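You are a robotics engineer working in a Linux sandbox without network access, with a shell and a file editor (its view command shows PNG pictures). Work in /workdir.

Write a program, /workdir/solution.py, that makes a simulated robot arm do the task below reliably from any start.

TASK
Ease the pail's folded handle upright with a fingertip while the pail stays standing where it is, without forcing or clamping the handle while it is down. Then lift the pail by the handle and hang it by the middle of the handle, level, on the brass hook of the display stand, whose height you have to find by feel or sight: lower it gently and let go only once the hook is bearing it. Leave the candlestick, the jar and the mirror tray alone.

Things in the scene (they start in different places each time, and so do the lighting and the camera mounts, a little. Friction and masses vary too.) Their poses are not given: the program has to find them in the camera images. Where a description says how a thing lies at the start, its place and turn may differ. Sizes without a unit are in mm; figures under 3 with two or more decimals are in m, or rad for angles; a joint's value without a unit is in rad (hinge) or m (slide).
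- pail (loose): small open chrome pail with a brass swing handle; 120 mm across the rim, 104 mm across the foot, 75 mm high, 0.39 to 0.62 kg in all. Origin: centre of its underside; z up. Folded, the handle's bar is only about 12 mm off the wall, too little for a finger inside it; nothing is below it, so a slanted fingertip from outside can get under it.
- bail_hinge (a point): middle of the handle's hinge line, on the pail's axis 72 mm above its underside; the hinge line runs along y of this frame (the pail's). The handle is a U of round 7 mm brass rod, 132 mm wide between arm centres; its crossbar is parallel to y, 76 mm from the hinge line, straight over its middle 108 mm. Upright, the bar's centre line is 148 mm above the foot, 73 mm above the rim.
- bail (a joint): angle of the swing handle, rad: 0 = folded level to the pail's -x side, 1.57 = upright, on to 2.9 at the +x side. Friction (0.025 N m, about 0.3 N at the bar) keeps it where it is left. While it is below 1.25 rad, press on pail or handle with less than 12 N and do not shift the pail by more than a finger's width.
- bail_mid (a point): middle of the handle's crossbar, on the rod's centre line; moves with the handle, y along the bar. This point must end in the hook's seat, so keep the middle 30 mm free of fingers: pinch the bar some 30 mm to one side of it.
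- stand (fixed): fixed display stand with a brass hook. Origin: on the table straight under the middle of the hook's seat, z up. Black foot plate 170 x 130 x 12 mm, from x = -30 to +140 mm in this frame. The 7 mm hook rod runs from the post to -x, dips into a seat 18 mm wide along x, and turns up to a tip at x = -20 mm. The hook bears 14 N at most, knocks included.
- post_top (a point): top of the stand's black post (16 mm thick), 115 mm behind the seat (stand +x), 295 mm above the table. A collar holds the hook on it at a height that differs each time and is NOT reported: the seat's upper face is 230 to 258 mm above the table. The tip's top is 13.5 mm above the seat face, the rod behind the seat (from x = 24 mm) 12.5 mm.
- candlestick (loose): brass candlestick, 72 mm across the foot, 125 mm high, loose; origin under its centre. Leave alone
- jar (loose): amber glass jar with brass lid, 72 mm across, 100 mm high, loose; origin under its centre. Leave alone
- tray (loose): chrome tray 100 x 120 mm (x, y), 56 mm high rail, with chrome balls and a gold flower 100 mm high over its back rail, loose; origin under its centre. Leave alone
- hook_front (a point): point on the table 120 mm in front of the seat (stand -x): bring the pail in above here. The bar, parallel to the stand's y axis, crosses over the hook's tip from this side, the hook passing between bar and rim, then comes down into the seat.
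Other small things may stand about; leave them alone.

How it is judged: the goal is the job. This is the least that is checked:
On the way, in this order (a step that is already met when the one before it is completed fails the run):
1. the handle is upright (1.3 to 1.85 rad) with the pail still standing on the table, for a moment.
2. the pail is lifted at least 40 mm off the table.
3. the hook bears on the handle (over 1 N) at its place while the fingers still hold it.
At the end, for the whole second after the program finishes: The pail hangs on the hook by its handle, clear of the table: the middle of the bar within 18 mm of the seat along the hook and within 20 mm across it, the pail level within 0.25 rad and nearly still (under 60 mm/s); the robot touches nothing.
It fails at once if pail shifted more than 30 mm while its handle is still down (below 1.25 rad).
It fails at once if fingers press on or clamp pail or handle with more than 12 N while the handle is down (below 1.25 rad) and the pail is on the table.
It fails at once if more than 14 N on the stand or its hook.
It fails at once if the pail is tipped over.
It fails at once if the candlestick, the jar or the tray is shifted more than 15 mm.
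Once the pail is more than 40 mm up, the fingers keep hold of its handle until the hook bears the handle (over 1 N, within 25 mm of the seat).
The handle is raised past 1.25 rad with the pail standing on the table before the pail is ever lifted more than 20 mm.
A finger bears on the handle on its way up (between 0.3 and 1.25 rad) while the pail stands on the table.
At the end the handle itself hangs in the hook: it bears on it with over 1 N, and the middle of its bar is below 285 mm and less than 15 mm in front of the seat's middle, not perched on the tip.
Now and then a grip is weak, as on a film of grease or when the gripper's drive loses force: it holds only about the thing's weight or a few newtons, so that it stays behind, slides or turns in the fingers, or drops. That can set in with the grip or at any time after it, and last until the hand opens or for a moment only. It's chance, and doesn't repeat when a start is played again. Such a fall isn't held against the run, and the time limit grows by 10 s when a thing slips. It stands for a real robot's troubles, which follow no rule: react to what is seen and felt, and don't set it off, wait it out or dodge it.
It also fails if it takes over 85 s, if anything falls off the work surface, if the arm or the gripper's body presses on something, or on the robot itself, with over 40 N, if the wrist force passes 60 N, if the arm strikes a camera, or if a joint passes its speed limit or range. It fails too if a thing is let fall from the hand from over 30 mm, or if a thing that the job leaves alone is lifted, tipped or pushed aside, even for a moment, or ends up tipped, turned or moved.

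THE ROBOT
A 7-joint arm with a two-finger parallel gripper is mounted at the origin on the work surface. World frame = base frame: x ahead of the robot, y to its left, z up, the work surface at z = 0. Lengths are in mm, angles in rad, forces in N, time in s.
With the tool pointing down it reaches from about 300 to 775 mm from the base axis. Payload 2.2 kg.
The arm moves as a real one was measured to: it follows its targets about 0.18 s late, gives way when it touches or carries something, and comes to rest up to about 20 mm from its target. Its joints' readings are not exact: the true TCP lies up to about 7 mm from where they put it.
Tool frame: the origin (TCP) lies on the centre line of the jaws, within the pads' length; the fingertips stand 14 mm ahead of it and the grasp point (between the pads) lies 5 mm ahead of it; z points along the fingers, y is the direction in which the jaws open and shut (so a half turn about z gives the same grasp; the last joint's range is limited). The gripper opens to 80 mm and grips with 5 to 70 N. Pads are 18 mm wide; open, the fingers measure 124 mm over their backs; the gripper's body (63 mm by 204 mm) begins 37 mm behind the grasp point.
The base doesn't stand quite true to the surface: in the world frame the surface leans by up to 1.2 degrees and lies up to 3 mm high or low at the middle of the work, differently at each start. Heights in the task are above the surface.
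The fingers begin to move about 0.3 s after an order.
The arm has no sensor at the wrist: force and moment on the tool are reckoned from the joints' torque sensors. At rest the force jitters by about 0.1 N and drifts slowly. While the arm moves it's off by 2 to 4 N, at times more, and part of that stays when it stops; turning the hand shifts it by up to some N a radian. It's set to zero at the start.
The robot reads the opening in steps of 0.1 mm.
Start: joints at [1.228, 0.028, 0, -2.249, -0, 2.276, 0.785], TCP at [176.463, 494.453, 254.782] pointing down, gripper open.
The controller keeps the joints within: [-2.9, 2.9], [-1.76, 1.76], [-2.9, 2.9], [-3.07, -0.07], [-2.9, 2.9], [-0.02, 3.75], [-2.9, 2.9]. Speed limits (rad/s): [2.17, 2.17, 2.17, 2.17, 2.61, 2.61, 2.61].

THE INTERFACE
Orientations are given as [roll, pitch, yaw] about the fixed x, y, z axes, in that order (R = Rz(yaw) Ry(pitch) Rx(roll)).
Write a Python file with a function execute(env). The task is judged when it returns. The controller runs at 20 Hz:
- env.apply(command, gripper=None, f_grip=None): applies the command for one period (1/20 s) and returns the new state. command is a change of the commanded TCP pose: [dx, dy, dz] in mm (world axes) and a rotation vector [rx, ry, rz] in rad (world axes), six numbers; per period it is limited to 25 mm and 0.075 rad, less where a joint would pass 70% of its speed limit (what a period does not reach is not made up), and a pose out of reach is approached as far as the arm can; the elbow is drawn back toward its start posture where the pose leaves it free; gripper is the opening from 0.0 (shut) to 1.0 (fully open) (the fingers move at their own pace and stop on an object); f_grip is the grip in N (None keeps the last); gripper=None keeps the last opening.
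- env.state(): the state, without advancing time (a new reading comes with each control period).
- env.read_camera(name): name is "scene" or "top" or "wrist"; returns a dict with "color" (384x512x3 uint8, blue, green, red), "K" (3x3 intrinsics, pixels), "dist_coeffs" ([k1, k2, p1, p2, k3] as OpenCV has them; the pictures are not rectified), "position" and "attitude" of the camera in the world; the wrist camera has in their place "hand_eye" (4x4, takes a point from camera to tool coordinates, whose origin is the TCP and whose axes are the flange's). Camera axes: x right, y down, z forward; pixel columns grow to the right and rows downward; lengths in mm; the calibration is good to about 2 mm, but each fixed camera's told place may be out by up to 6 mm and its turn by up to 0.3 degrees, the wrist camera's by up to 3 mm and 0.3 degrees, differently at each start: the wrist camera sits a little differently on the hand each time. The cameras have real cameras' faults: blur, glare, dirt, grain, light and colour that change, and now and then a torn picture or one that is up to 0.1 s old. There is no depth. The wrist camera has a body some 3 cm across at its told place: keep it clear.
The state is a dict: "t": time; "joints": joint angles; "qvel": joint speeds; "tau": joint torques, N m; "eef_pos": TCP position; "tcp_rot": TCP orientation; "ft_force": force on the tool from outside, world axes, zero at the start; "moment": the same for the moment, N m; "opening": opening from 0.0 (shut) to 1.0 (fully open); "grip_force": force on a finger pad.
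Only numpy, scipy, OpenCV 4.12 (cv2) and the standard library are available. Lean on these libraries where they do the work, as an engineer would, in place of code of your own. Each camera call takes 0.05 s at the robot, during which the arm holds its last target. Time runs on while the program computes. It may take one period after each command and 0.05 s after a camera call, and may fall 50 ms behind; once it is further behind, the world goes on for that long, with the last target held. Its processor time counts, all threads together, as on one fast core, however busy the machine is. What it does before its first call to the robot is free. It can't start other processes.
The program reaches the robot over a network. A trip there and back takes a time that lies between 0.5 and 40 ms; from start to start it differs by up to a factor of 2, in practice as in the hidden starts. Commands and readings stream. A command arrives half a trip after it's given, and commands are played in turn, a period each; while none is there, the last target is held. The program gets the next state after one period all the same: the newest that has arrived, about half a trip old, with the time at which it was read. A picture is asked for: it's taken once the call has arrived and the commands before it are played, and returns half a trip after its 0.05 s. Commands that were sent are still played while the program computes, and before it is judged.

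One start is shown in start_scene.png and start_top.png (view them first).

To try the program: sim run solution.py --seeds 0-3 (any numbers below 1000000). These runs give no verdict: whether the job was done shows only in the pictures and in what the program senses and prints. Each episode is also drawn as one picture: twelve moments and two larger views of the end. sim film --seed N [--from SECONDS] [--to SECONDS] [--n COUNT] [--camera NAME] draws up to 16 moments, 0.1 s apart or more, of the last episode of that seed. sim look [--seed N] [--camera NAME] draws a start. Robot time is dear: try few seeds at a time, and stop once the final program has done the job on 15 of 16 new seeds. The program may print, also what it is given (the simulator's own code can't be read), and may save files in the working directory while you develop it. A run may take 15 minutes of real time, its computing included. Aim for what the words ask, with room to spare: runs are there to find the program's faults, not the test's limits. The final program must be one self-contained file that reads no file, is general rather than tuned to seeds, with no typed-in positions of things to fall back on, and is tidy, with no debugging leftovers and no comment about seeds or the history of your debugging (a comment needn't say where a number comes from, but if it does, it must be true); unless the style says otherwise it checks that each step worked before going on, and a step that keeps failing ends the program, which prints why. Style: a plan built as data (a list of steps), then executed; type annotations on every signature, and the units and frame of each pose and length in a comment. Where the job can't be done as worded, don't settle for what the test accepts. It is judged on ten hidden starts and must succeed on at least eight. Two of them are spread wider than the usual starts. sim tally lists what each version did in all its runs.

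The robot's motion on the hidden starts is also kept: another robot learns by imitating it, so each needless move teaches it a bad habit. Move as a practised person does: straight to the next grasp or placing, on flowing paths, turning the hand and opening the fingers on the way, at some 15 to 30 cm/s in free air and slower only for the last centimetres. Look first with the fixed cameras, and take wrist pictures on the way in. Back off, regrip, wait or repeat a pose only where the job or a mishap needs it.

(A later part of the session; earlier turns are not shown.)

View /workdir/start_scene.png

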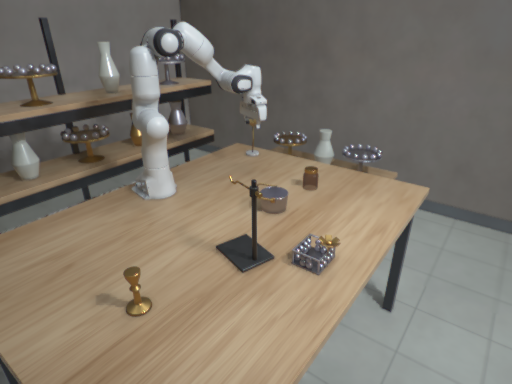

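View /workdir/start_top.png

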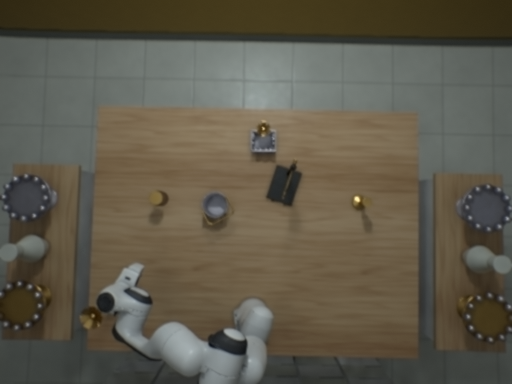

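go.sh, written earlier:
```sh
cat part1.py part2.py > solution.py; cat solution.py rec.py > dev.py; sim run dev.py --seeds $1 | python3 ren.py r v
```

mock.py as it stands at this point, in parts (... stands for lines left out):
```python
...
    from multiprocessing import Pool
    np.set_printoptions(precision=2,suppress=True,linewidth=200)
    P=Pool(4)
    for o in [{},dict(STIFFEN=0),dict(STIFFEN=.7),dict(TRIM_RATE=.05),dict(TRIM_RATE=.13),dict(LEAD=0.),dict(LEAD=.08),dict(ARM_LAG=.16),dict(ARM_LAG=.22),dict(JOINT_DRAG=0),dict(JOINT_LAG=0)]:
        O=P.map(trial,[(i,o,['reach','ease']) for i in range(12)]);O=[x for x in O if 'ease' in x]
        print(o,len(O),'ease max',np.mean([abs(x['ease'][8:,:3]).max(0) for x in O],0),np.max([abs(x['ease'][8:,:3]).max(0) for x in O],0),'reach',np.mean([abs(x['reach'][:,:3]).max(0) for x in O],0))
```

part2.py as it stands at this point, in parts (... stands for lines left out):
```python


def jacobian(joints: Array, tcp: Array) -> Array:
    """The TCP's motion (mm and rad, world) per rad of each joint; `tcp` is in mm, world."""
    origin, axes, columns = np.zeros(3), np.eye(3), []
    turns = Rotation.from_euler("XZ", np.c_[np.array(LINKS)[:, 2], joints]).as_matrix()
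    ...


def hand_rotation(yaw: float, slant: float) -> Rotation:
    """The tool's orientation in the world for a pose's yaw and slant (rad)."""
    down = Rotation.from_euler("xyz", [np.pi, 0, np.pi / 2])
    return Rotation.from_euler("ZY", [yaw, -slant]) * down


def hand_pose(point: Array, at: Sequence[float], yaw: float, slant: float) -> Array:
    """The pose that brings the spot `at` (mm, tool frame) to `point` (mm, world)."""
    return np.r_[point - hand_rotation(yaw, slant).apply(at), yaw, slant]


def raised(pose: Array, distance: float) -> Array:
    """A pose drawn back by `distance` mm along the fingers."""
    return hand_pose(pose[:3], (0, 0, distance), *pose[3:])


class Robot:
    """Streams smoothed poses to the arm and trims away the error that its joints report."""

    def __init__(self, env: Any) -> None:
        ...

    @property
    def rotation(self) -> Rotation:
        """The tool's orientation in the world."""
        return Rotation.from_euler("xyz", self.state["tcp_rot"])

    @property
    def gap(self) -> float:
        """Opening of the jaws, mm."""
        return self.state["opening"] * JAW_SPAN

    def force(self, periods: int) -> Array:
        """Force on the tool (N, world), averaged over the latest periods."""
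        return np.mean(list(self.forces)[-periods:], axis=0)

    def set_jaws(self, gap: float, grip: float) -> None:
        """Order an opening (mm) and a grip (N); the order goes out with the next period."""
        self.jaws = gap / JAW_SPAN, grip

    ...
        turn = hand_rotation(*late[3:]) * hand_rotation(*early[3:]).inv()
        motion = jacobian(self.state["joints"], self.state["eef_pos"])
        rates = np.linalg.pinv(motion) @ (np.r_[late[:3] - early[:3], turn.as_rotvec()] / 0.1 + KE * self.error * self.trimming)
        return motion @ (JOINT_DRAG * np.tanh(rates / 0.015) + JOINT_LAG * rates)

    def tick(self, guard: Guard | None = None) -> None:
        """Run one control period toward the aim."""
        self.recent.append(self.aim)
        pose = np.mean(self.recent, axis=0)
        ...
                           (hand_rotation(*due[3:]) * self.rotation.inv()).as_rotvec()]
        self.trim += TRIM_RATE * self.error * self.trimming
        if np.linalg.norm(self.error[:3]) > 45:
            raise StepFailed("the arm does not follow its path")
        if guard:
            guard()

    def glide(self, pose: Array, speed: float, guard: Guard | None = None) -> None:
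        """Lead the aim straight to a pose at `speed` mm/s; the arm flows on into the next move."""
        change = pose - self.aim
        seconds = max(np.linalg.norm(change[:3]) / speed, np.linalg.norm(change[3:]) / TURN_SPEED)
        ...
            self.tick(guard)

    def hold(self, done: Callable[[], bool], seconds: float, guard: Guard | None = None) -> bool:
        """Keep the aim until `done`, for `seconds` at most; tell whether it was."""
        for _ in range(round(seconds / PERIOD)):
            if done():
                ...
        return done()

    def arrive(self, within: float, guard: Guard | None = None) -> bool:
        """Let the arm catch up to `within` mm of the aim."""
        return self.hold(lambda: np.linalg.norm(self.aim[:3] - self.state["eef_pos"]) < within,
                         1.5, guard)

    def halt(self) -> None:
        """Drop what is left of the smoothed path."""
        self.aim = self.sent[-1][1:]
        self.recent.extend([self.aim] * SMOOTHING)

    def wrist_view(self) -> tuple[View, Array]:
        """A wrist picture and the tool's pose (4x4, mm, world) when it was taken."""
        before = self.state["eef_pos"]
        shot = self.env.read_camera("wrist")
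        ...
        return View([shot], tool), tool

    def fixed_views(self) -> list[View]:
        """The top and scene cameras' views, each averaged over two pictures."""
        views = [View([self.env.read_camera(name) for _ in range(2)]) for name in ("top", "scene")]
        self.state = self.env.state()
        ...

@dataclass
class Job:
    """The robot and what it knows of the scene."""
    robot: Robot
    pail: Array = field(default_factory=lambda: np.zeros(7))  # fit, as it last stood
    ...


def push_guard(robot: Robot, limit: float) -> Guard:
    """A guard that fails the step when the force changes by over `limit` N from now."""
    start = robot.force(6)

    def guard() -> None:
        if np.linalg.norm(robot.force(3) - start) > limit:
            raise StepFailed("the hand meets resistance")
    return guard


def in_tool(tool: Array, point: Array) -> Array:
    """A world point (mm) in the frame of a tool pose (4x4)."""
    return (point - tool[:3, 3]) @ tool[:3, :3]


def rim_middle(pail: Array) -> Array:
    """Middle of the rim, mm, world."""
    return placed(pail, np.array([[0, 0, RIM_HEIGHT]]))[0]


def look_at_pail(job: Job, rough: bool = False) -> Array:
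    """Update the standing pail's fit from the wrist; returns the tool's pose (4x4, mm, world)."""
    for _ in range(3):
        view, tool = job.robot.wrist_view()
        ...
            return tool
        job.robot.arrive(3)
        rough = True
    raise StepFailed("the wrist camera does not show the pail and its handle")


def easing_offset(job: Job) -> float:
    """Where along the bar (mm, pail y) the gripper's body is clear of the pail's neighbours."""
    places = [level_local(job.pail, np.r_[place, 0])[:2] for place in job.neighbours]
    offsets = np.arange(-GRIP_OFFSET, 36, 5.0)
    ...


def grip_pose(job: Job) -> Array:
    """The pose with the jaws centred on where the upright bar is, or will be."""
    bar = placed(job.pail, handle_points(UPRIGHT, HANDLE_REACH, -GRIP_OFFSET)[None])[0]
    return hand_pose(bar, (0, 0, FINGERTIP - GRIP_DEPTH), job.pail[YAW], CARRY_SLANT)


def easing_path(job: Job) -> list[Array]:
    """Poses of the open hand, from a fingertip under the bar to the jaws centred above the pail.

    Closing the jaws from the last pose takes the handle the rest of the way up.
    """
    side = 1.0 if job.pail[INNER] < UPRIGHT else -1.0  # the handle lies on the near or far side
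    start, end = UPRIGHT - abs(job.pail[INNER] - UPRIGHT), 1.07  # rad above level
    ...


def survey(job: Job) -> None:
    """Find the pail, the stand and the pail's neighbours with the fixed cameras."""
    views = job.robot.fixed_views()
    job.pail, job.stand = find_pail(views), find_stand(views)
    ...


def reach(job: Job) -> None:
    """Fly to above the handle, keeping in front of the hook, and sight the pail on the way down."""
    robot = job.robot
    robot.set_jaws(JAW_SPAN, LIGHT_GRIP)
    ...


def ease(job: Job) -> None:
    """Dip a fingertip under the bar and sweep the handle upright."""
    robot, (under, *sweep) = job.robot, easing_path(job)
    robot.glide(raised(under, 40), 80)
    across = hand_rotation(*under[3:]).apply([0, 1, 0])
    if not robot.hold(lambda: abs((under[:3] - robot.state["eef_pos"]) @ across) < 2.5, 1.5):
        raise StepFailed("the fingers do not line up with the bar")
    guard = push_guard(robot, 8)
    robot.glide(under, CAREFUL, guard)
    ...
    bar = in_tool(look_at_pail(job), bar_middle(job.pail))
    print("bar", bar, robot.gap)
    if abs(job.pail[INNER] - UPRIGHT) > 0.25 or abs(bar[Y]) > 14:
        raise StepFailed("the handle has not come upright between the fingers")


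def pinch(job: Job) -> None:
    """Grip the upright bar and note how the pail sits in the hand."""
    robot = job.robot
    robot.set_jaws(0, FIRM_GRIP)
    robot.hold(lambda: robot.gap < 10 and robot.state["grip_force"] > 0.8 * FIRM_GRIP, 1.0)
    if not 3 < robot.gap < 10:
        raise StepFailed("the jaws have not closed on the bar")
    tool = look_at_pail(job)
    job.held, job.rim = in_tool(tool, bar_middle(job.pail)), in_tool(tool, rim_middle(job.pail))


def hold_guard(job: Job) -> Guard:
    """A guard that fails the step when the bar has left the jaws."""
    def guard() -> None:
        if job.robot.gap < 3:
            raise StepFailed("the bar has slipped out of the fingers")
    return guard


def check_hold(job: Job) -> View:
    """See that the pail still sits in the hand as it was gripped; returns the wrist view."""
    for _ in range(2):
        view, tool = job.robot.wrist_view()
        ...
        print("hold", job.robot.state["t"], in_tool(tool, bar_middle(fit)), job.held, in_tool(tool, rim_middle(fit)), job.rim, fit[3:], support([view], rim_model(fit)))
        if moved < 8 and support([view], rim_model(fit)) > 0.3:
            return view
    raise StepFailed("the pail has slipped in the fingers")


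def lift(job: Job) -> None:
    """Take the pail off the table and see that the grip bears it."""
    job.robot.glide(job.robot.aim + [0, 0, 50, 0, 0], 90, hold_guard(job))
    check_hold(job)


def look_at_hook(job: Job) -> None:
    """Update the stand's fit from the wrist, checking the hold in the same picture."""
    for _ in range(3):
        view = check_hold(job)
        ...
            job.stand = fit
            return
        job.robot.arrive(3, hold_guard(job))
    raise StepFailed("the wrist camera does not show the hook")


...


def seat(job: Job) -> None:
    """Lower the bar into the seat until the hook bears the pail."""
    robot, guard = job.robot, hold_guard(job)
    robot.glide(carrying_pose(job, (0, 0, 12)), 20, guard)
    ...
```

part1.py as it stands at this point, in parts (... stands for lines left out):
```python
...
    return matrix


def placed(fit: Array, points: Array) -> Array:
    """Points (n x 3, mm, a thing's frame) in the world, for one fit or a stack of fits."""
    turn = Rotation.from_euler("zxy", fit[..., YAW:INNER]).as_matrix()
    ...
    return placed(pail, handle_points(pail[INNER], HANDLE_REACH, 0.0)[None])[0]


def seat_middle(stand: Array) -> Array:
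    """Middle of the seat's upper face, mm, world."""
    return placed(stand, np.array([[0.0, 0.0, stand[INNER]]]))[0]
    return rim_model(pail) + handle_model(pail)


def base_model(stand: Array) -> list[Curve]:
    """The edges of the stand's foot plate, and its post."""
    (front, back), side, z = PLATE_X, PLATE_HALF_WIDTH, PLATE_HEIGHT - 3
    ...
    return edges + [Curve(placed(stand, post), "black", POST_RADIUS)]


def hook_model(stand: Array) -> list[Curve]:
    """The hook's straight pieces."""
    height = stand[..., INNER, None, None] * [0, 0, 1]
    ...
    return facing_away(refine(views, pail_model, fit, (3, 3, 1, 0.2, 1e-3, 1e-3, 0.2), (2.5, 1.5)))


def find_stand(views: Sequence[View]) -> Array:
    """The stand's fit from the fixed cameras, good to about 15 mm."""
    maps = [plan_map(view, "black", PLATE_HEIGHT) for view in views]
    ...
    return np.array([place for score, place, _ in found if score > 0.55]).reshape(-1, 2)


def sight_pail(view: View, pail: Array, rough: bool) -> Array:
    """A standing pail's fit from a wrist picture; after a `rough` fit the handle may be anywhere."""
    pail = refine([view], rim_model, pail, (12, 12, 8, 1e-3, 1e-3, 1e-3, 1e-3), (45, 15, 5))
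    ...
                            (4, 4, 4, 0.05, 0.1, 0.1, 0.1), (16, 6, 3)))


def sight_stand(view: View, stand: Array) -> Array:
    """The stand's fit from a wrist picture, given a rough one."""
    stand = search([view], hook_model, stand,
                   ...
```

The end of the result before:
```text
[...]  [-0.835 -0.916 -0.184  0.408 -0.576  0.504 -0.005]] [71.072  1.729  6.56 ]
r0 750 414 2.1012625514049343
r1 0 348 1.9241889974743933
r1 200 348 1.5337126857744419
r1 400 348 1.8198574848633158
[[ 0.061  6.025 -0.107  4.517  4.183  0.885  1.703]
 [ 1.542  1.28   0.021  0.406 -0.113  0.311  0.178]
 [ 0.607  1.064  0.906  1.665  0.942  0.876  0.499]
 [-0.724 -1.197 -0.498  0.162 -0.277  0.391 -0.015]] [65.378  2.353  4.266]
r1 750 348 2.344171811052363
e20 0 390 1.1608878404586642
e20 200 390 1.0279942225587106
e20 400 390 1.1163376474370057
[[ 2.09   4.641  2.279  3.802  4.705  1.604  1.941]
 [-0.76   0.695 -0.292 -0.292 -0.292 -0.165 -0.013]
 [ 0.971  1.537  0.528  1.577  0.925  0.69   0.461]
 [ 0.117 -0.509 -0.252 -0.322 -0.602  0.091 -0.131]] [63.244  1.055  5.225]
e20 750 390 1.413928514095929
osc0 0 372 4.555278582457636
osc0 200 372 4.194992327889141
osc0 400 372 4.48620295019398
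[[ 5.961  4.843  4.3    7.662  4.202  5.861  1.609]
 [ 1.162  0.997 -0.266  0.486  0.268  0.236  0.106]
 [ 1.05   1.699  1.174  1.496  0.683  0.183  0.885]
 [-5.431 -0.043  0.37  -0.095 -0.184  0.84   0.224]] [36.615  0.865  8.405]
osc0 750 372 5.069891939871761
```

```bash
cd /workdir; python3 - <<'E'
s=open('idn3.py').read();exec(s[:s.index("for n,tm")])
for kx,kr in((300,11),(300,5),(200,11),(400,5)):
    R=[rows(n,.02,tm,kx,kr,1) for n,tm in(('r0',8.3),('r1',7),('e20',99),('e1',3))];A=np.vstack([r[0] for r in R]);B=np.hstack([r[1] for r in R])
    x=np.linalg.solve(A.T@A+np.eye(31)*np.r_[[3]*7,[3000]*7,[30]*14,.01,1,.1],A.T@B);print(kx,kr,(A@x-B).std());print(x[:28].reshape(4,7),x[28:])
E
```

```text
300 11 2.0087990378602147
[[ 4.493  7.066  3.873  5.728  4.958  2.773  1.493]
 [-0.01   0.246 -0.028  0.172 -0.005  0.084  0.069]
 [ 0.684  0.937  0.797  1.327  0.657  0.51   0.445]
 [-0.109 -0.668 -0.447 -0.067 -0.37   0.241 -0.013]] [47.355  2.118  4.696]
300 5 2.0669845154687154
[[ 4.068  6.779  3.424  5.674  5.465  2.97   1.555]
 [-0.01   0.248 -0.027  0.173  0.027  0.082  0.066]
 [ 0.687  0.913  0.776  1.352  0.479  0.47   0.317]
 [-0.044 -0.609 -0.51  -0.126 -0.285  0.176  0.002]] [49.414  1.008  4.576]
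200 11 1.8971717590817188
[[ 5.962  7.193  5.966  6.012  4.936  3.072  1.496]
 [-0.009  0.279 -0.031  0.188  0.     0.088  0.074]
 [ 0.536  0.819  0.726  1.083  0.621  0.485  0.439]
 [-0.086 -0.59  -0.435 -0.08  -0.424  0.205 -0.007]] [27.868  2.13   3.283]
400 5 2.1958215289393372
[[ 2.933  6.643  1.876  5.369  5.467  2.701  1.568]
 [-0.011  0.218 -0.026  0.158  0.025  0.079  0.066]
 [ 0.808  1.032  0.766  1.531  0.498  0.484  0.313]
 [ 0.018 -0.683 -0.472 -0.109 -0.231  0.217 -0.003]] [69.352  0.999  6.024]
```

```bash
cd /workdir; python3 - <<'E'
s=open('mock.py').read()
a=s.index("        s.tau=");b=s.index("    def apply")
s=s[:a]+'''        s.f=np.array([.7,1.1,.8,1.45,.66,.6,.45])*rng.uniform(.7,1.3,7);s.g=rng.normal(0,.4,7)*[0,1,.5,.5,.3,.3,0];s.dl=rng.uniform(.015,.05);s.qs=[];s.lost=0
    def run(s,T):
        J=F.jac(s.q)[1];A=J[:3].T@J[:3];B=J[3:].T@J[3:]
        K=300*A+11*B+np.diag([40,30,50,25,35,25,10.]);D=44*A+2.1*B+np.diag([4.5,7,4,5.7,5,2.8,1.5]);Mi=np.linalg.inv(4.7*A+np.diag([.25,.3,.2,.2,.1,.1,.08]));md=1/np.diag(Mi);h=.005
        fr=getattr(s,'fr',np.zeros(7))
        for _ in range(int(round(T/h))):
            s.t+=h;qc=next(q for t,q in s.hist[::-1] if t<=s.t-s.dl)
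            v=s.v+h*Mi@(K@(qc-s.q)+s.g-D@s.v)
            for k in range(5):fr=np.clip(fr-.6*md*(v+h*Mi@fr)/h,-s.f,s.f)
            s.v=v+h*Mi@fr;s.q=s.q+s.v*h
        s.fr=fr
'''+s[b:]
a=s.index("    for o in [");b=s.index("        O=P.map")
s=s[:a]+"    for o in eval(sys.argv[1]):\n"+s[b:]
s=s.replace("range(12)","range(20)")
open('mock.py','w').write(s)
s=open('part2.py').read()
s=s.replace('''        return motion @ (JOINT_DRAG''','''        if COUP:
            k = motion.T @ (np.array([3e-4] * 3 + [11] * 3)[:, None] * motion) + np.diag([40, 30, 50, 25, 35, 25, 10])
            return motion @ (np.linalg.solve(k, COUP * np.array([.7,1.1,.8,1.45,.66,.6,.45]) * np.tanh(rates / WID)) + JOINT_LAG * rates)
        return motion @ (JOINT_DRAG''').replace("KE = 0","KE = 0\nCOUP = 0\nWID = .015")
open('part2.py','w').write(s)
E
time OMP_NUM_THREADS=1 python3 mock.py "[{}]+[dict(COUP=1)|o for o in [{},dict(JOINT_LAG=0),dict(KE=2),dict(KE=4),dict(KE=2,WID=.03),dict(KE=2,WID=.008),dict(KE=2,BLUR=.1),dict(KE=2,BLUR=.1,ARM_LAG=.2),dict(KE=2,BLUR=.1,LEAD=0),dict(KE=2,BLUR=.1,LEAD=.08),dict(KE=2,BLUR=.1,STIFFEN=.1),dict(KE=2,BLUR=.1,STIFFEN=.7),dict(KE=2,BLUR=.1,TRIM_RATE=.05)]]"
```

```text
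{} 20 ease max [4.23 2.25 5.42] [5.49 3.24 8.11] reach [4.35 4.67 5.91]
{'COUP': 1} 20 ease max [1.84 1.47 1.48] [2.94 2.9  2.67] reach [3.04 4.03 3.74]
{'COUP': 1, 'JOINT_LAG': 0} 20 ease max [1.98 2.08 1.56] [3.38 7.48 3.37] reach [5.76 5.81 4.3 ]
{'COUP': 1, 'KE': 2} 20 ease max [1.57 1.35 1.59] [2.53 2.33 2.45] reach [3.   4.09 3.24]
{'COUP': 1, 'KE': 4} 20 ease max [1.51 1.31 1.83] [2.22 2.06 2.57] reach [2.92 4.12 2.98]
{'COUP': 1, 'KE': 2, 'WID': 0.03} 20 ease max [1.98 1.5  1.63] [2.73 2.68 2.36] reach [2.99 4.05 3.17]
{'COUP': 1, 'KE': 2, 'WID': 0.008} 20 ease max [1.43 1.29 1.59] [2.27 2.24 2.6 ] reach [3.03 4.14 3.27]
{'COUP': 1, 'KE': 2, 'BLUR': 0.1} 20 ease max [1.52 1.38 1.49] [2.42 3.39 2.5 ] reach [2.68 3.42 3.03]
{'COUP': 1, 'KE': 2, 'BLUR': 0.1, 'ARM_LAG': 0.2} 20 ease max [1.81 1.62 1.9 ] [2.55 4.77 3.34] reach [3.8  4.89 3.6 ]
{'COUP': 1, 'KE': 2, 'BLUR': 0.1, 'LEAD': 0} 20 ease max [1.67 1.43 1.41] [2.62 4.17 2.2 ] reach [2.96 3.53 2.76]
{'COUP': 1, 'KE': 2, 'BLUR': 0.1, 'LEAD': 0.08} 20 ease max [1.44 1.4  1.63] [2.3  2.76 2.67] reach [2.78 3.57 3.19]
{'COUP': 1, 'KE': 2, 'BLUR': 0.1, 'STIFFEN': 0.1} 20 ease max [1.77 1.53 1.68] [2.89 3.02 3.  ] reach [2.95 3.95 3.47]
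{'COUP': 1, 'KE': 2, 'BLUR': 0.1, 'STIFFEN': 0.7} 20 ease max [1.37 1.27 1.36] [2.07 3.4  2.11] reach [2.5  3.11 2.66]
{'COUP': 1, 'KE': 2, 'BLUR': 0.1, 'TRIM_RATE': 0.05} 20 ease max [1.56 1.54 1.54] [2.47 3.75 2.35] reach [2.65 3.31 2.89]

real	0m33.538s
user	1m51.443s
sys	0m0.439s
```

```bash
cd /workdir; python3 - <<'E'
s=open('part1.py').read()
a=s.index('def base_model');b=s.index('def hook_model')
s=s[:a]+'''def post_model(stand: Array, lowest: float) -> list[Curve]:
    """The post from `lowest` mm above the table up to the collar."""
    post = np.linspace([POST_X, 0, lowest], [POST_X, 0, 215], 24)
    return [Curve(placed(stand, post), "black", POST_RADIUS)]


def base_model(stand: Array) -> list[Curve]:
    """The edges of the stand's foot plate, and its post."""
    (front, back), side, z = PLATE_X, PLATE_HALF_WIDTH, PLATE_HEIGHT - 3
    corners = np.array([[front, -side, z], [back, -side, z], [back, side, z], [front, side, z]])
    edges = [Curve(placed(stand, np.linspace(a, b, 10)[1:-1]), "black")
             for a, b in zip(corners, np.roll(corners, -1, axis=0))]
    return edges + post_model(stand, 50)


'''+s[b:]
a=s.index('def sight_pail')
s=s[:a]+'''def clarity(view: View, pail: Array) -> float:
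    """How well a picture bears out both the rim and the handle of a fit."""
    return float(min(support([view], rim_model(pail)), support([view], handle_model(pail))))


def sight_pail(view: View, pail: Array) -> Array:
    """A standing pail's fit from a wrist picture, given a rough one."""
    pail = refine([view], rim_model, pail, (12, 12, 8, 1e-3, 1e-3, 1e-3, 1e-3), (45, 15, 5))
    nearby = {YAW: np.arange(-0.12, 0.13, 0.03), INNER: np.arange(-0.3, 0.31, 0.04)}
    anywhere = {YAW: np.arange(-1.56, 1.57, 0.04), INNER: np.arange(0, 3.1, 0.06) - pail[INNER]}
    fits = []
    for changes in (nearby, anywhere):
        fits.append(refine([view], pail_model, search([view], handle_model, pail, changes),
                           (4, 4, 4, 0.1, 0.012, 0.012, 0.1), (12, 5, 3)))
        if support([view], handle_model(fits[-1])) > 0.55:
            break
    return facing_away(max(fits, key=lambda fit: clarity(view, fit)))


def hung_from(bar: Array) -> Array:
    """A pail's fit, from one whose origin is the middle of the bar."""
    pail = bar.copy()
    pail[..., :3] = placed(bar, -handle_points(bar[..., INNER, None], HANDLE_REACH, 0.0))[..., 0, :]
    return pail


def sight_hanging(view: View, bar: Array, yaw: float) -> Array:
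    """A hanging pail's fit, given roughly the bar's middle (mm, world) and its yaw (rad)."""
    def rim(fit: Array) -> list[Curve]:
        return rim_model(hung_from(fit))

    def handle(fit: Array) -> list[Curve]:
        return handle_model(hung_from(fit))

    fit = np.r_[bar, yaw, 0, 0, UPRIGHT]
    sway = np.arange(-0.33, 0.34, 0.03)
    fit = search([view], rim, fit, {LEAN_X: sway, LEAN_Y: sway[5:-5], Z: np.array([-8.0, -4, 0])})
    return hung_from(refine([view], lambda fit: rim(fit) + handle(fit), fit,
                            (3, 3, 3, 0.05, 0.05, 0.05, 0.05), (14, 6, 3)))


def sight_stand(view: View, stand: Array) -> Array:
    """The stand's fit from a wrist picture in which the pail hides the plate, given a rough one."""
    stand = search([view], hook_model, stand,
                   {X: np.arange(-18, 19, 3.0), Y: np.arange(-22, 23, 1.5)})
    return refine([view], lambda fit: hook_model(fit) + post_model(fit, 120), stand,
                  (5, 5, 5, 0.03, 0.006, 0.006, 1), (16, 8, 4, 3))
'''
s=s.replace('''def seat_middle''','''def rim_middle(pail: Array) -> Array:
    """Middle of the rim, mm, world."""
    return placed(pail, np.array([[0.0, 0.0, RIM_HEIGHT]]))[0]


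def seat_middle''')
s=s.replace('''def placed(''','''def in_tool(tool: Array, point: Array) -> Array:
    """A world point (mm) in the frame of a tool pose (4x4, mm, world)."""
    return (point - tool[:3, 3]) @ tool[:3, :3]


def placed(''',1)
open('part1.py','w').write(s)
E
cat > part2.py <<'E'


# -------------------------------------------------------------------------------------- motion
# A "pose" of the hand is five numbers: the TCP (mm, world), the yaw of the line across the jaws
# (rad, world) and the slant (rad) by which the fingers point forward along that line.

PERIOD = 0.05  # s
SMOOTHING = 7  # periods over which aims are averaged, which rounds corners, starts and stops
TURN_SPEED = 0.6  # rad/s
JAW_SPAN, FINGERTIP = 80.0, 14.0  # mm: full opening; fingertips ahead of the TCP
LIGHT_GRIP, FIRM_GRIP = 5.0, 70.0  # N

# The arm's links as modified Denavit-Hartenberg rows: a (mm), d (mm), alpha (rad).
LINKS = np.array([(0, 333, 0), (0, 0, -np.pi / 2), (0, 316, np.pi / 2), (82.5, 0, np.pi / 2),
                  (-82.5, 384, -np.pi / 2), (0, 0, np.pi / 2), (88, 0, np.pi / 2)])
# An approximate model of how the arm follows its target.
ARM_LAG = 0.18  # s
JOINT_LAG = np.array([-4, 3, -4, 3, -2, 3, -3]) / 100  # s, each joint's lag beyond that
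JOINT_FRICTION = np.array([0.7, 1.1, 0.8, 1.45, 0.66, 0.6, 0.45])  # N m
JOINT_STIFFNESS = np.diag([40.0, 30, 50, 25, 35, 25, 10])  # N m per rad
TOOL_STIFFNESS = np.diag([3e-4] * 3 + [11.0] * 3)  # N m per mm^2, then N m per rad
PAIL_SAG = 10.0  # mm by which the arm gives way under the pail
STIFFEN, TRIM_RATE = 0.4, 0.09  # shares of the pose error: added at once; accumulated per period

Guard = Callable[[], None]


def jacobian(joints: Array, tcp: Array) -> Array:
    """The TCP's motion (mm and rad, world) per rad of each joint; `tcp` is in mm, world."""
    origin, axes, columns = np.zeros(3), np.eye(3), []
    turns = Rotation.from_euler("XZ", np.c_[LINKS[:, 2], joints]).as_matrix()
    for (a, d, _), turn in zip(LINKS, turns):
        origin, axes = origin + a * axes[:, 0] + d * (axes @ turn)[:, 2], axes @ turn
        columns.append(np.r_[np.cross(axes[:, 2], tcp - origin), axes[:, 2]])
    return np.transpose(columns)


def hand_rotation(yaw: float, slant: float) -> Rotation:
    """The tool's orientation in the world for a pose's yaw and slant (rad)."""
    down = Rotation.from_euler("xyz", [np.pi, 0, np.pi / 2])
    return Rotation.from_euler("ZY", [yaw, -slant]) * down


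def hand_pose(point: Array, at: Sequence[float], yaw: float, slant: float) -> Array:
    """The pose that brings the spot `at` (mm, tool frame) to `point` (mm, world)."""
    return np.r_[point - hand_rotation(yaw, slant).apply(at), yaw, slant]


def raised(pose: Array, distance: float) -> Array:
    """A pose drawn back by `distance` mm along the fingers."""
    return hand_pose(pose[:3], (0, 0, distance), *pose[3:])


class Robot:
    """Streams smoothed poses to the arm and trims away the error that its joints report."""

    def __init__(self, env: Any) -> None:
        self.env, self.state = env, env.state()
        self.aim = np.r_[self.position, self.state["tcp_rot"][2] - np.pi / 2, 0.0]  # pose
        self.recent = deque([self.aim] * SMOOTHING, SMOOTHING)  # latest aims
        self.sent = deque([np.r_[self.state["t"], self.aim]], 20)  # time (s) and smoothed pose
        self.forces = deque([self.state["ft_force"]], 20)  # N, world
        self.command = self.position, self.rotation  # as last sent; mm, world
        self.error, self.trim = np.zeros(6), np.zeros(6)  # mm and rad, world
        self.trimming = np.ones(6)  # 0 for the directions in which the arm is left to give way
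        self.jaws = 1.0, LIGHT_GRIP  # share of the full opening; N

    @property
    def position(self) -> Array:
        """The TCP, mm, world."""
        return self.state["eef_pos"]

    @property
    def rotation(self) -> Rotation:
        """The tool's orientation in the world."""
        return Rotation.from_euler("xyz", self.state["tcp_rot"])

    @property
    def gap(self) -> float:
        """Opening of the jaws, mm."""
        return self.state["opening"] * JAW_SPAN

    def force(self, periods: int) -> Array:
        """Force on the tool (N, world), averaged over the latest periods."""
        return np.mean(list(self.forces)[-periods:], axis=0)

    def set_jaws(self, gap: float, grip: float) -> None:
        """Order an opening (mm) and a grip (N); the order goes out with the next period."""
        self.jaws = gap / JAW_SPAN, grip

    def due(self, delay: float) -> Array:
        """The smoothed pose sent about `delay` s ago, blurred in time as by the arm's inertia."""
        times, *columns = np.transpose(self.sent)
        then = self.state["t"] - delay + np.linspace(-0.08, 0.08, 5)
        return np.array([np.interp(then, times, column).mean() for column in columns])

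    def lead(self) -> Array:
        """How far (mm and rad, world) the command must lead to make up for friction and lag."""
        early, late = self.due(0.15), self.due(0.05)
        turn = hand_rotation(*late[3:]) * hand_rotation(*early[3:]).inv()
        velocity = np.r_[late[:3] - early[:3], turn.as_rotvec()] / 0.1  # mm/s and rad/s, world
        motion = jacobian(self.state["joints"], self.position)
        rates = np.linalg.pinv(motion) @ (velocity + 2 * self.error * self.trimming)  # rad/s
        stiffness = motion.T @ TOOL_STIFFNESS @ motion + JOINT_STIFFNESS
        drag = np.linalg.solve(stiffness, JOINT_FRICTION * np.tanh(rates / 0.015))  # rad
        return motion @ (drag + JOINT_LAG * rates)

    def tick(self, guard: Guard | None = None) -> None:
        """Run one control period toward the aim."""
        self.recent.append(self.aim)
        pose = np.mean(self.recent, axis=0)
        offset = self.trim + STIFFEN * self.error * self.trimming + self.lead()
        position = pose[:3] + offset[:3]
        rotation = Rotation.from_rotvec(offset[3:]) * hand_rotation(*pose[3:])
        change = np.r_[position - self.command[0], (rotation * self.command[1].inv()).as_rotvec()]
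        self.state, self.command = self.env.apply(change, *self.jaws), (position, rotation)
        self.sent.append(np.r_[self.state["t"], pose])
        self.forces.append(self.state["ft_force"])
        due = self.due(ARM_LAG)
        self.error = np.r_[due[:3] - self.position,
                           (hand_rotation(*due[3:]) * self.rotation.inv()).as_rotvec()]
        self.trim += TRIM_RATE * self.error * self.trimming
        if np.linalg.norm(self.error[:3]) > 45:
            raise StepFailed("the arm does not follow its path")
        if guard:
            guard()

    def glide(self, pose: Array, speed: float, guard: Guard | None = None) -> None:
        """Lead the aim straight to a pose at `speed` mm/s; the arm flows on into the next move."""
        change = pose - self.aim
        seconds = max(np.linalg.norm(change[:3]) / speed, np.linalg.norm(change[3:]) / TURN_SPEED)
        for aim in np.linspace(self.aim, pose, max(1, round(seconds / PERIOD)) + 1)[1:]:
            self.aim = aim
            self.tick(guard)

    def hold(self, done: Callable[[], bool], seconds: float, guard: Guard | None = None) -> bool:
        """Keep the aim until `done`, for `seconds` at most; tell whether it was."""
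        for _ in range(round(seconds / PERIOD)):
            if done():
                return True
            self.tick(guard)
        return done()

    def arrive(self, within: float, guard: Guard | None = None) -> bool:
        """Let the arm catch up to `within` mm of the aim."""
        return self.hold(lambda: np.linalg.norm(self.aim[:3] - self.position) < within, 1.5, guard)

    def press_down(self, done: Callable[[], bool], speed: float, distance: float,
                   guard: Guard | None = None) -> bool:
        """Lower softly at `speed` mm/s until `done`, `distance` mm at most; tell whether it was."""
        self.trimming[Z] = 0
        try:
            for _ in range(round(distance / speed / PERIOD)):
                self.aim = self.aim - [0, 0, speed * PERIOD, 0, 0]
                self.tick(guard)
                if done():
                    return True
            return False
        finally:
            self.settle_here()

    def settle_here(self) -> None:
        """Aim at where the arm is, keeping the command and with it any push on a support."""
        last = self.sent[-1][1:]
        self.aim = np.r_[self.position, last[3:]]
        self.trim[:3] += last[:3] - self.position
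        self.recent.extend([self.aim] * SMOOTHING)
        self.sent = deque([np.r_[self.state["t"], self.aim]], self.sent.maxlen)
        self.error[:3], self.trimming[:] = 0, 1

    def halt(self) -> None:
        """Drop what is left of the smoothed path."""
        self.aim = self.sent[-1][1:]
        self.recent.extend([self.aim] * SMOOTHING)

    def wrist_view(self) -> tuple[View, Array]:
        """A wrist picture and the tool's pose (4x4, mm, world) when it was taken."""
        before = self.position
        shot = self.env.read_camera("wrist")
        self.state = self.env.state()
        tool = transform((before + self.position) / 2, self.rotation)
        return View([shot], tool), tool

    def fixed_views(self) -> list[View]:
        """The top and scene cameras' views, each averaged over two pictures."""
        views = [View([self.env.read_camera(name) for _ in range(2)]) for name in ("top", "scene")]
        self.state = self.env.state()
        return views


# --------------------------------------------------------------------------------------- steps

GRIP_OFFSET = 30.0  # mm along the bar from its middle; this puts the wrist camera over the middle
GRIP_DEPTH = 10.0  # mm from the fingertips to the pinched bar
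CARRY_SLANT = 0.3  # rad; keeps the gripper's body clear of the post
FAST, CARRY, NEAR, CAREFUL = 260.0, 200.0, 110.0, 60.0  # mm/s


@dataclass
class Job:
    """The robot and what it knows of the scene."""
    robot: Robot
    pail: Array = field(default_factory=lambda: np.zeros(7))  # fit, as it last stood
    stand: Array = field(default_factory=lambda: np.zeros(7))  # fit
    neighbours: Array = field(default_factory=lambda: np.zeros((0, 2)))  # mm, world x and y
    bar: Array = field(default_factory=lambda: np.zeros(3))  # held bar's middle, mm, tool frame
    rim: Array = field(default_factory=lambda: np.zeros(3))  # rim's middle when gripped, likewise


def push_guard(robot: Robot, limit: float) -> Guard:
    """A guard that fails the step when the force changes by over `limit` N from now."""
    start = robot.force(6)

    def guard() -> None:
        if np.linalg.norm(robot.force(3) - start) > limit:
            raise StepFailed("the hand meets resistance")
    return guard


def hold_guard(robot: Robot) -> Guard:
    """A guard that fails the step when the bar has left the jaws."""
    def guard() -> None:
        if robot.gap < 3:
            raise StepFailed("the bar has slipped out of the fingers")
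    return guard


def look_at_pail(job: Job) -> Array:
    """Update the standing pail's fit from the wrist; returns the tool's pose (4x4, mm, world)."""
    for _ in range(3):
        view, tool = job.robot.wrist_view()
        fit = sight_pail(view, job.pail)
        if clarity(view, fit) > 0.35:
            job.pail = fit
            return tool
        job.robot.arrive(3)
    raise StepFailed("the wrist camera does not show the pail and its handle")


def look_at_hold(job: Job) -> View:
    """See that the pail still sits in the hand as it was gripped; returns the wrist view."""
    for _ in range(2):
        view, tool = job.robot.wrist_view()
        fit = sight_hanging(view, tool[:3, :3] @ job.bar + tool[:3, 3],
                            np.arctan2(-tool[0, 0], tool[1, 0]))
        if clarity(view, fit) > 0.3 and np.linalg.norm(in_tool(tool, rim_middle(fit)) - job.rim) < 8:
            job.bar = in_tool(tool, bar_middle(fit))
            return view
    raise StepFailed("the pail has slipped in the fingers")


def look_at_hook(job: Job) -> None:
    """Update the stand's fit from the wrist, checking the hold in the same picture."""
    for _ in range(3):
        view = look_at_hold(job)
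        fit = sight_stand(view, job.stand)
        if support([view], hook_model(fit)) > 0.3:
            job.stand = fit
            return
        job.robot.arrive(3, hold_guard(job.robot))
    raise StepFailed("the wrist camera does not show the hook")


def from_seat(job: Job, point: Array) -> Array:
    """A world point (mm) as an offset from the seat along the stand's axes."""
    return level_local(job.stand, point) - level_local(job.stand, seat_middle(job.stand))


def held_bar(job: Job) -> Array:
    """Middle of the held bar, mm, world."""
    return job.robot.position + job.robot.rotation.apply(job.bar)


def easing_offset(job: Job) -> float:
    """Where along the bar (mm, pail y) the gripper's body is clear of the pail's neighbours."""
    places = [level_local(job.pail, np.r_[place, 0])[:2] for place in job.neighbours]
    offsets = np.arange(-GRIP_OFFSET, 36, 5.0)
    room = np.full(len(offsets), 55.0)  # mm from the body to a neighbour's axis; more is no gain
    for x, y in (place for place in places if np.hypot(*place) > 103):  # nearer is the handle
        beyond = max(-160 - x, x - 60, 0)
        room = np.minimum(room, np.hypot(beyond, np.maximum(abs(y - offsets) - 32, 0)))
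    return offsets[room.argmax()]


def grip_pose(job: Job) -> Array:
    """The pose with the jaws centred on where the upright bar is, or will be."""
    bar = placed(job.pail, handle_points(UPRIGHT, HANDLE_REACH, -GRIP_OFFSET)[None])[0]
    return hand_pose(bar, (0, 0, FINGERTIP - GRIP_DEPTH), job.pail[YAW], CARRY_SLANT)


def easing_path(job: Job) -> list[Array]:
    """Poses of the open hand, from a fingertip under the bar to the jaws centred above the pail.

    Closing the jaws from the last pose takes the handle the rest of the way up.
    """
    side = 1.0 if job.pail[INNER] < UPRIGHT else -1.0  # the handle lies on the near or far side
    start, end = UPRIGHT - abs(job.pail[INNER] - UPRIGHT), 1.07  # rad above level
    if start > end + 0.1:
        return [grip_pose(job)]
    # Close to the base, more slant would fold the wrist through its singular posture.
    slant = side * np.interp(np.hypot(*job.pail[:2]), (480, 660), (0.2, 0.36))
    offset, path = easing_offset(job), []
    for angle in np.r_[start, np.arange(start + 0.2, end - 0.05, 0.1)]:
        # The first stretch takes up a gap, steeply enough for the pad to slide up the bar. From
        # there the bar is kept on the pad, for it would catch in the recess behind it.
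        gap = 5.0 if angle == start else 0.0  # mm from pad to bar
        depth = 24.0 if gap else np.interp(angle + abs(slant), (0.45, 0.9), (16, GRIP_DEPTH))  # mm
        late = np.interp(angle, (0.6, end), (0, 1))
        bar = handle_points(UPRIGHT - side * (UPRIGHT - angle), HANDLE_REACH,
                            offset - late * (offset + GRIP_OFFSET))
        pad = 0, -side * (JAW_SPAN / 2 - ROD_RADIUS - gap), FINGERTIP - depth  # mm, tool frame
        path.append(hand_pose(placed(job.pail, bar[None])[0], pad, job.pail[YAW],
                              slant + late * (CARRY_SLANT - slant)))
    return path + [grip_pose(job)]


def carrying_pose(job: Job, offset: Sequence[float]) -> Array:
    """The pose that holds the bar's middle `offset` from the seat (mm, along the stand's axes)."""
    point = seat_middle(job.stand) + Rotation.from_euler("z", job.stand[YAW]).apply(offset)
    return hand_pose(point, job.bar, job.stand[YAW], CARRY_SLANT)


def survey(job: Job) -> None:
    """Find the pail, the stand and the pail's neighbours with the fixed cameras."""
    views = job.robot.fixed_views()
    job.pail, job.stand = find_pail(views), find_stand(views)
    job.neighbours = find_neighbours(views[0])


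def reach(job: Job) -> None:
    """Fly to above the handle, keeping in front of the hook, and sight the pail on the way down."""
    robot = job.robot
    above = raised(easing_path(job)[0], 150) * [1, 1, 1, 1, 0.5]
    here, there = level_local(job.stand, robot.aim[:3]), level_local(job.stand, above[:3])
    if here[Y] * there[Y] < 0:
        passing = level_point(job.stand, (-170, np.copysign(60, there[Y]), 260))
        robot.glide(np.r_[passing, (robot.aim[3] + above[3]) / 2, 0], FAST)
    robot.glide(above, FAST)
    robot.glide(raised(easing_path(job)[0], 100), 130)
    look_at_pail(job)


def line_up(job: Job) -> None:
    """Come down to just above the bar, with a closer look on the way."""
    robot = job.robot
    robot.glide(raised(easing_path(job)[0], 55), NEAR)
    look_at_pail(job)
    under = easing_path(job)[0]
    robot.glide(raised(under, 36), CAREFUL)
    across = hand_rotation(*under[3:]).apply([0, 1, 0])
    if not robot.hold(lambda: abs((under[:3] - robot.position) @ across) < 2.5, 1.5):
        raise StepFailed("the fingers do not line up with the bar")


def ease(job: Job) -> None:
    """Dip a fingertip under the bar and sweep the handle upright."""
    robot, (under, *sweep) = job.robot, easing_path(job)
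    guard = push_guard(robot, 7)
    robot.glide(under, CAREFUL, guard)
    robot.arrive(6, guard)
    for pose, speed in zip(sweep, [45] + [CAREFUL] * len(sweep)):
        robot.glide(pose, speed, guard)
    robot.set_jaws(0, LIGHT_GRIP)
    robot.hold(lambda: robot.gap < 24, 2.5, guard)
    job.pail[INNER] = UPRIGHT - 0.1
    bar = in_tool(look_at_pail(job), bar_middle(job.pail))
    if abs(job.pail[INNER] - UPRIGHT) > 0.25 or abs(bar[Y]) > 14:
        raise StepFailed("the handle has not come upright between the fingers")


def pinch(job: Job) -> None:
    """Grip the upright bar and note how the pail sits in the hand."""
    robot = job.robot
    robot.set_jaws(0, FIRM_GRIP)
    robot.hold(lambda: robot.gap < 10 and robot.state["grip_force"] > 0.8 * FIRM_GRIP, 0.8)
    if not 3 < robot.gap < 10:
        raise StepFailed("the jaws have not closed on the bar")
    tool = look_at_pail(job)
    job.bar, job.rim = in_tool(tool, bar_middle(job.pail)), in_tool(tool, rim_middle(job.pail))
    if abs(job.bar[Z] - (FINGERTIP - GRIP_DEPTH)) > 8.5:
        raise StepFailed("the bar lies at the edge of the pads")


def lift(job: Job) -> None:
    """Take the pail off the table and see that the grip bears it."""
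    robot = job.robot
    robot.trim[Z] += PAIL_SAG
    robot.glide(robot.aim + [0, 0, 55, 0, 0], 90, hold_guard(robot))
    look_at_hold(job)


def carry(job: Job) -> None:
    """Swing the pail up and round to the front of the hook."""
    robot, guard = job.robot, hold_guard(job.robot)
    x, y, _ = from_seat(job, held_bar(job))
    beside = carrying_pose(job, (min(x, -115), np.clip(y, -100, 100), 36))
    robot.glide(robot.aim + [0.35, 0.35, 0.8, 0.35, 0] * (beside - robot.aim), CARRY, guard)
    robot.glide(beside, CARRY, guard)
    robot.glide(carrying_pose(job, (-95, 0, 38)), CARRY, guard)
    robot.glide(carrying_pose(job, (-40, 0, 38)), NEAR, guard)
    robot.arrive(22, guard)
    look_at_hook(job)


def thread(job: Job) -> None:
    """Pass the bar over the hook's tip, and look again while it comes down toward the seat."""
    robot, guard = job.robot, hold_guard(job.robot)
    robot.glide(carrying_pose(job, (0, 0, 30)), CAREFUL, guard)
    robot.glide(carrying_pose(job, (0, 0, 14)), 30, guard)
    look_at_hook(job)


def seat(job: Job) -> None:
    """Lower the bar into the seat until the hook bears the pail."""
    robot, guard = job.robot, hold_guard(job.robot)
    robot.glide(carrying_pose(job, (0, 0, 9)), 20, guard)
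    hanging = robot.force(10)[Z]

    def borne() -> bool:
        relief, yielded = robot.force(4)[Z] - hanging, -robot.error[Z]  # N; mm
        return (relief > 2.5 and yielded > 7) or (relief > 1 and yielded > 14)

    if not robot.press_down(borne, 16, 36, guard):
        raise StepFailed("the hook does not take the pail's weight")
    look_at_hook(job)
    if np.any(abs(from_seat(job, held_bar(job)) - [0, 0, ROD_RADIUS]) > [9, 8, 8]):
        raise StepFailed("the bar has come to rest outside the seat")


def release(job: Job) -> None:
    """Open the fingers, draw the hand up and see that the pail hangs still."""
    robot = job.robot
    robot.set_jaws(45, LIGHT_GRIP)
    if not robot.hold(lambda: robot.gap > 18, 1.5):
        raise StepFailed("the jaws do not open")
    robot.glide(raised(robot.aim, 50), NEAR)
    robot.arrive(4)
    rims: deque[Array] = deque(maxlen=5)  # mm, world
    until = robot.state["t"] + 4
    while robot.state["t"] < until:
        view, _ = robot.wrist_view()
        fit = sight_hanging(view, seat_middle(job.stand) + [0, 0, ROD_RADIUS], job.stand[YAW])
        print("end", round(robot.state["t"], 2), from_seat(job, bar_middle(fit)), from_seat(job, rim_middle(fit)), fit[3:], clarity(view, fit))
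        robot.tick()
        rims.append(rim_middle(fit))
        if len(rims) == 5 and np.ptp(rims, axis=0)[:2].max() < 2:
            return


PLAN = [survey, reach, line_up, ease, pinch, lift, carry, thread, seat, release]


def execute(env: Any) -> None:
    job = Job(Robot(env))
    for step in PLAN:
        try:
            step(job)
        except StepFailed as e:
            print("FAIL", step.__name__, e)
            job.robot.halt()
            for _ in range(8):
                job.robot.hold(lambda: False, 0.2)
                job.robot.wrist_view()
            return
E
cat >> rec.py <<'E'
def _wrap(name,fmt):
    f=globals()[name]
    def g(*a,**k):
        r=f(*a,**k);print('%5.2f'%(_LOG['st'][-1]['t'] if _LOG['st'] else 0),fmt(r,*a));return r
    globals()[name]=g
_wrap('sight_pail',lambda r,v,p:f'pail {r[:3].round(1)} yaw {r[3]:.2f} th {r[6]:.2f} c {clarity(v,r):.2f}')
_wrap('look_at_hold',lambda r,j:f'hold bar {j.bar.round(1)}')
_wrap('sight_stand',lambda r,v,p:f'seat {seat_middle(r).round(1)} yaw {r[3]:.2f} c {support([v],hook_model(r)):.2f}')
_wrap('find_stand',lambda r,v:f'seat0 {seat_middle(r).round(1)} yaw {r[3]:.2f}')
_wrap('find_pail',lambda r,v:f'pail0 {r[:3].round(1)} yaw {r[3]:.2f} th {r[6]:.2f}')
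E
sh go.sh 1-4
```

```text
seed 1: ran (18.08 s, 0.07 s of it while the program computed)
  peaks (forces smoothed over 0.04 s; joint_speed as a share of its limit): {'wrist_N': 6.65, 'joint_speed': 0.46}
  printed:
     0.00 pail0 [639.6 251.   -0.2] yaw 0.58 th 0.11
     0.00 seat0 [ 585.1 -109.3  246.2] yaw -0.04
     2.67 pail [649.2 247.4   1.1] yaw 0.61 th 0.10 c 0.81
     3.17 pail [645.2 248.    1.2] yaw 0.61 th 0.09 c 0.84
     6.93 pail [645.7 245.8   1.8] yaw 0.62 th 1.47 c 0.47
     7.10 pail [645.9 245.7   1.6] yaw 0.62 th 1.57 c 0.53
     7.77 hold bar [29.6 -1.4  1.9]
    10.68 hold bar [29.2 -1.4  1.7]
    10.68 seat [ 593.6 -117.9  245.8] yaw -0.04 c 0.45
    12.13 hold bar [29.5 -1.4  1.8]
    12.13 seat [ 588.4 -117.9  245.9] yaw -0.04 c 0.80
    13.70 hold bar [29.4 -1.4  1.2]
    13.70 seat [ 589.2 -118.   246.2] yaw -0.04 c 0.56
    end 15.07 [-1.54  1.73  3.31] [ -1.68  -1.55 -69.61] [-0.06 -0.05  0.    1.57] 0.7311744689941406
    end 15.18 [-1.28  1.17  2.24] [ -0.71  -0.7  -70.74] [-0.05 -0.03 -0.01  1.58] 0.7534889578819275
    end 15.3 [-1.28  1.65  2.17] [ -1.14  -0.37 -70.8 ] [-0.05 -0.03  0.    1.57] 0.7546934485435486
    end 15.42 [-0.94  1.73  1.23] [ -2.5   -1.38 -71.69] [-0.05 -0.04  0.02  1.57] 0.7572706341743469
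    end 15.53 [-0.53  1.13  2.27] [ -2.82  -2.77 -70.59] [-0.05 -0.05  0.04  1.57] 0.7488017678260803
    end 15.63 [-0.37  1.07  2.7 ] [ -2.39  -3.14 -70.15] [-0.05 -0.06  0.03  1.57] 0.747312605381012
    end 15.75 [-0.58  0.87  2.8 ] [ -1.4   -2.57 -70.12] [-0.05 -0.05  0.01  1.57] 0.7365595698356628
    end 15.87 [-0.75  0.75  2.85] [ -0.42  -1.38 -70.12] [-0.05 -0.03 -0.01  1.58] 0.7504584193229675
    end 15.98 [-1.16  0.66  2.81] [ -0.68  -0.63 -70.18] [-0.05 -0.02 -0.01  1.57] 0.7566547393798828
    end 16.09 [-1.24  1.21  2.56] [ -1.77  -1.06 -70.41] [-0.05 -0.03  0.01  1.57] 0.7465524673461914
    end 16.21 [-1.06  1.6   2.33] [ -2.84  -2.03 -70.56] [-0.05 -0.05  0.03  1.57] 0.7490423321723938
    end 16.32 [-0.88  1.34  2.74] [ -2.95  -2.87 -70.11] [-0.05 -0.06  0.03  1.57] 0.7550627589225769
    end 16.44 [-0.9   1.17  2.65] [ -2.2   -2.64 -70.24] [-0.05 -0.05  0.02  1.57] 0.7473645806312561
    end 16.55 [-0.71  1.71  2.11] [ -1.06  -1.57 -70.81] [-0.06 -0.05 -0.    1.58] 0.7443739771842957
seed 2: ran (18.56 s, 0.17 s of it while the program computed)
  peaks (forces smoothed over 0.04 s; joint_speed as a share of its limit): {'wrist_N': 6.28, 'joint_speed': 0.35}
  printed:
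     0.00 pail0 [ 660.6 -146.    -0.1] yaw -0.27 th 0.16
     0.00 seat0 [596.3 167.8 253. ] yaw -0.29
     3.62 pail [ 665.7 -153.5    1.8] yaw -0.27 th 0.13 c 0.80
     4.13 pail [ 663.1 -150.5    0.7] yaw -0.26 th 0.14 c 0.69
     7.94 pail [ 662.2 -151.3    1.2] yaw -0.25 th 1.48 c 0.42
     8.11 pail [ 662.2 -151.6    1.3] yaw -0.25 th 1.57 c 0.49
     8.82 hold bar [29.6  1.2  2.2]
    11.74 hold bar [29.9  1.2  2. ]
    11.74 seat [601.7 147.2 258.6] yaw -0.23 c 0.51
    13.31 hold bar [29.5  1.1  2. ]
    13.31 seat [595.1 152.6 262.7] yaw -0.26 c 0.75
    15.17 hold bar [29.5  1.2  1.5]
    15.17 seat [595.4 152.4 261.8] yaw -0.26 c 0.53
    end 16.54 [0.89 1.24 2.43] [  2.01   0.2  -70.55] [-0.27 -0.02 -0.    1.56] 0.6805999875068665
    end 16.66 [1.15 1.37 1.8 ] [  2.36   0.69 -71.19] [-0.27 -0.01 -0.01  1.56] 0.6826348304748535
    end 16.77 [1.17 1.33 1.75] [  2.4    0.53 -71.24] [-0.27 -0.01 -0.    1.56] 0.6824409365653992
    end 16.89 [1.21 1.37 0.92] [  2.16  -0.05 -72.06] [-0.27 -0.02  0.    1.56] 0.6861522793769836
    end 17.01 [1.19 1.3  1.09] [  2.03  -0.53 -71.88] [-0.27 -0.02  0.    1.56] 0.6872310638427734
seed 3: ran (18.39 s, 0.1 s of it while the program computed)
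  peaks (forces smoothed over 0.04 s; joint_speed as a share of its limit): {'wrist_N': 5.29, 'joint_speed': 0.36}
  printed:
     0.00 pail0 [438.7 241.9  -0.1] yaw 0.24 th 0.23
     0.00 seat0 [ 525.3 -248.7  241.5] yaw -0.21
     2.15 pail [442.3 254.6  -0.4] yaw 0.18 th 0.24 c 0.81
     2.67 pail [439.  256.4  -1.2] yaw 0.18 th 0.25 c 0.76
     6.53 pail [441.2 256.6  -0. ] yaw 0.25 th 1.45 c 0.54
     6.74 pail [441.4 256.6  -0.1] yaw 0.20 th 1.55 c 0.46
     7.41 hold bar [27.9  0.3  3.3]
    10.72 hold bar [29.3  0.2  3.3]
    10.72 seat [ 520.3 -240.8  237.9] yaw -0.20 c 0.63
    11.94 hold bar [30.4  0.3  3.8]
    11.94 seat [ 517.8 -240.3  240.4] yaw -0.20 c 0.79
    13.61 hold bar [30.8  0.4  3.2]
    13.61 seat [ 517.9 -239.6  240.7] yaw -0.20 c 0.64
    end 14.99 [ 0.53 -1.29  0.83] [  2.49  -2.2  -72.14] [-0.21 -0.01 -0.    1.55] 0.7084292769432068
    end 15.11 [ 0.81  0.1  -0.28] [  1.49  -3.34 -73.2 ] [-0.22 -0.04  0.02  1.55] 0.6931342482566833
    end 15.22 [ 0.86  0.66 -0.55] [  1.23  -3.37 -73.44] [-0.22 -0.05  0.03  1.55] 0.6996567845344543
    end 15.33 [ 1.13  0.59 -0.89] [  2.33  -2.5  -73.82] [-0.22 -0.04  0.01  1.55] 0.7112014889717102
    end 15.45 [ 1.29  0.37 -0.58] [  3.69  -1.28 -73.52] [-0.22 -0.02 -0.    1.55] 0.7148640751838684
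    end 15.57 [ 1.5  -0.79 -0.16] [  4.43  -1.14 -73.1 ] [-0.22 -0.01 -0.02  1.55] 0.7161485552787781
    end 15.68 [ 1.3  -1.78  0.34] [  3.83  -2.12 -72.62] [-0.21 -0.01 -0.01  1.54] 0.7130374908447266
    end 15.8 [ 1.22 -1.75  0.31] [  2.54  -3.37 -72.66] [-0.22 -0.02  0.01  1.55] 0.6964128613471985
    end 15.92 [ 0.88 -1.04  0.31] [  1.64  -3.66 -72.64] [-0.22 -0.03  0.02  1.55] 0.6865585446357727
    end 16.03 [ 0.9  -0.29 -0.36] [  1.9   -2.9  -73.31] [-0.22 -0.03  0.01  1.55] 0.6942012906074524
    end 16.15 [ 0.87 -0.02 -0.14] [  3.03  -1.48 -73.09] [-0.22 -0.02 -0.    1.55] 0.7087082266807556
    end 16.27 [ 1.09  0.62 -0.17] [  3.87  -0.74 -73.11] [-0.22 -0.02 -0.01  1.55] 0.7190006375312805
    end 16.38 [ 0.98  0.31 -0.08] [  3.46  -1.21 -73.03] [-0.22 -0.02 -0.    1.55] 0.7136996388435364
    end 16.49 [ 1.23  0.09 -0.2 ] [  2.7   -2.52 -73.14] [-0.22 -0.03  0.01  1.55] 0.7122213244438171
    end 16.61 [ 1.15 -0.29  0.  ] [  2.02  -3.48 -72.93] [-0.22 -0.04  0.03  1.54] 0.7037787437438965
    end 16.73 [ 1.17  0.02 -0.21] [  2.09  -3.28 -73.13] [-0.22 -0.04  0.02  1.55] 0.7022040486335754
    end 16.84 [ 0.98 -1.03  0.08] [  2.93  -2.25 -72.89] [-0.21 -0.02 -0.    1.55] 0.7114648818969727
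seed 4: ran (12.27 s, 0.22 s of it while the program computed)
  peaks (forces smoothed over 0.04 s; joint_speed as a share of its limit): {'wrist_N': 3.48, 'joint_speed': 0.34}
  printed:
     0.00 pail0 [647.  -96.6  -0.2] yaw -0.15 th 0.27
     0.00 seat0 [548.4 139.3 251.3] yaw -0.22
     3.59 pail [ 660.7 -105.5    3.4] yaw -0.14 th 0.22 c 0.89
     4.10 pail [ 658.1 -103.     3.2] yaw -0.14 th 0.22 c 0.83
     7.76 pail [ 657.2 -104.5    4. ] yaw -0.12 th 1.46 c 0.46
    FAIL pinch the jaws have not closed on the bar
seed 1 drawn, picture: /workdir/pics/film_59_1.png
seed 2 drawn, picture: /workdir/pics/film_59_2.png
seed 3 drawn, picture: /workdir/pics/film_59_3.png
seed 4 drawn, picture: /workdir/pics/film_59_4.png
4 run
```

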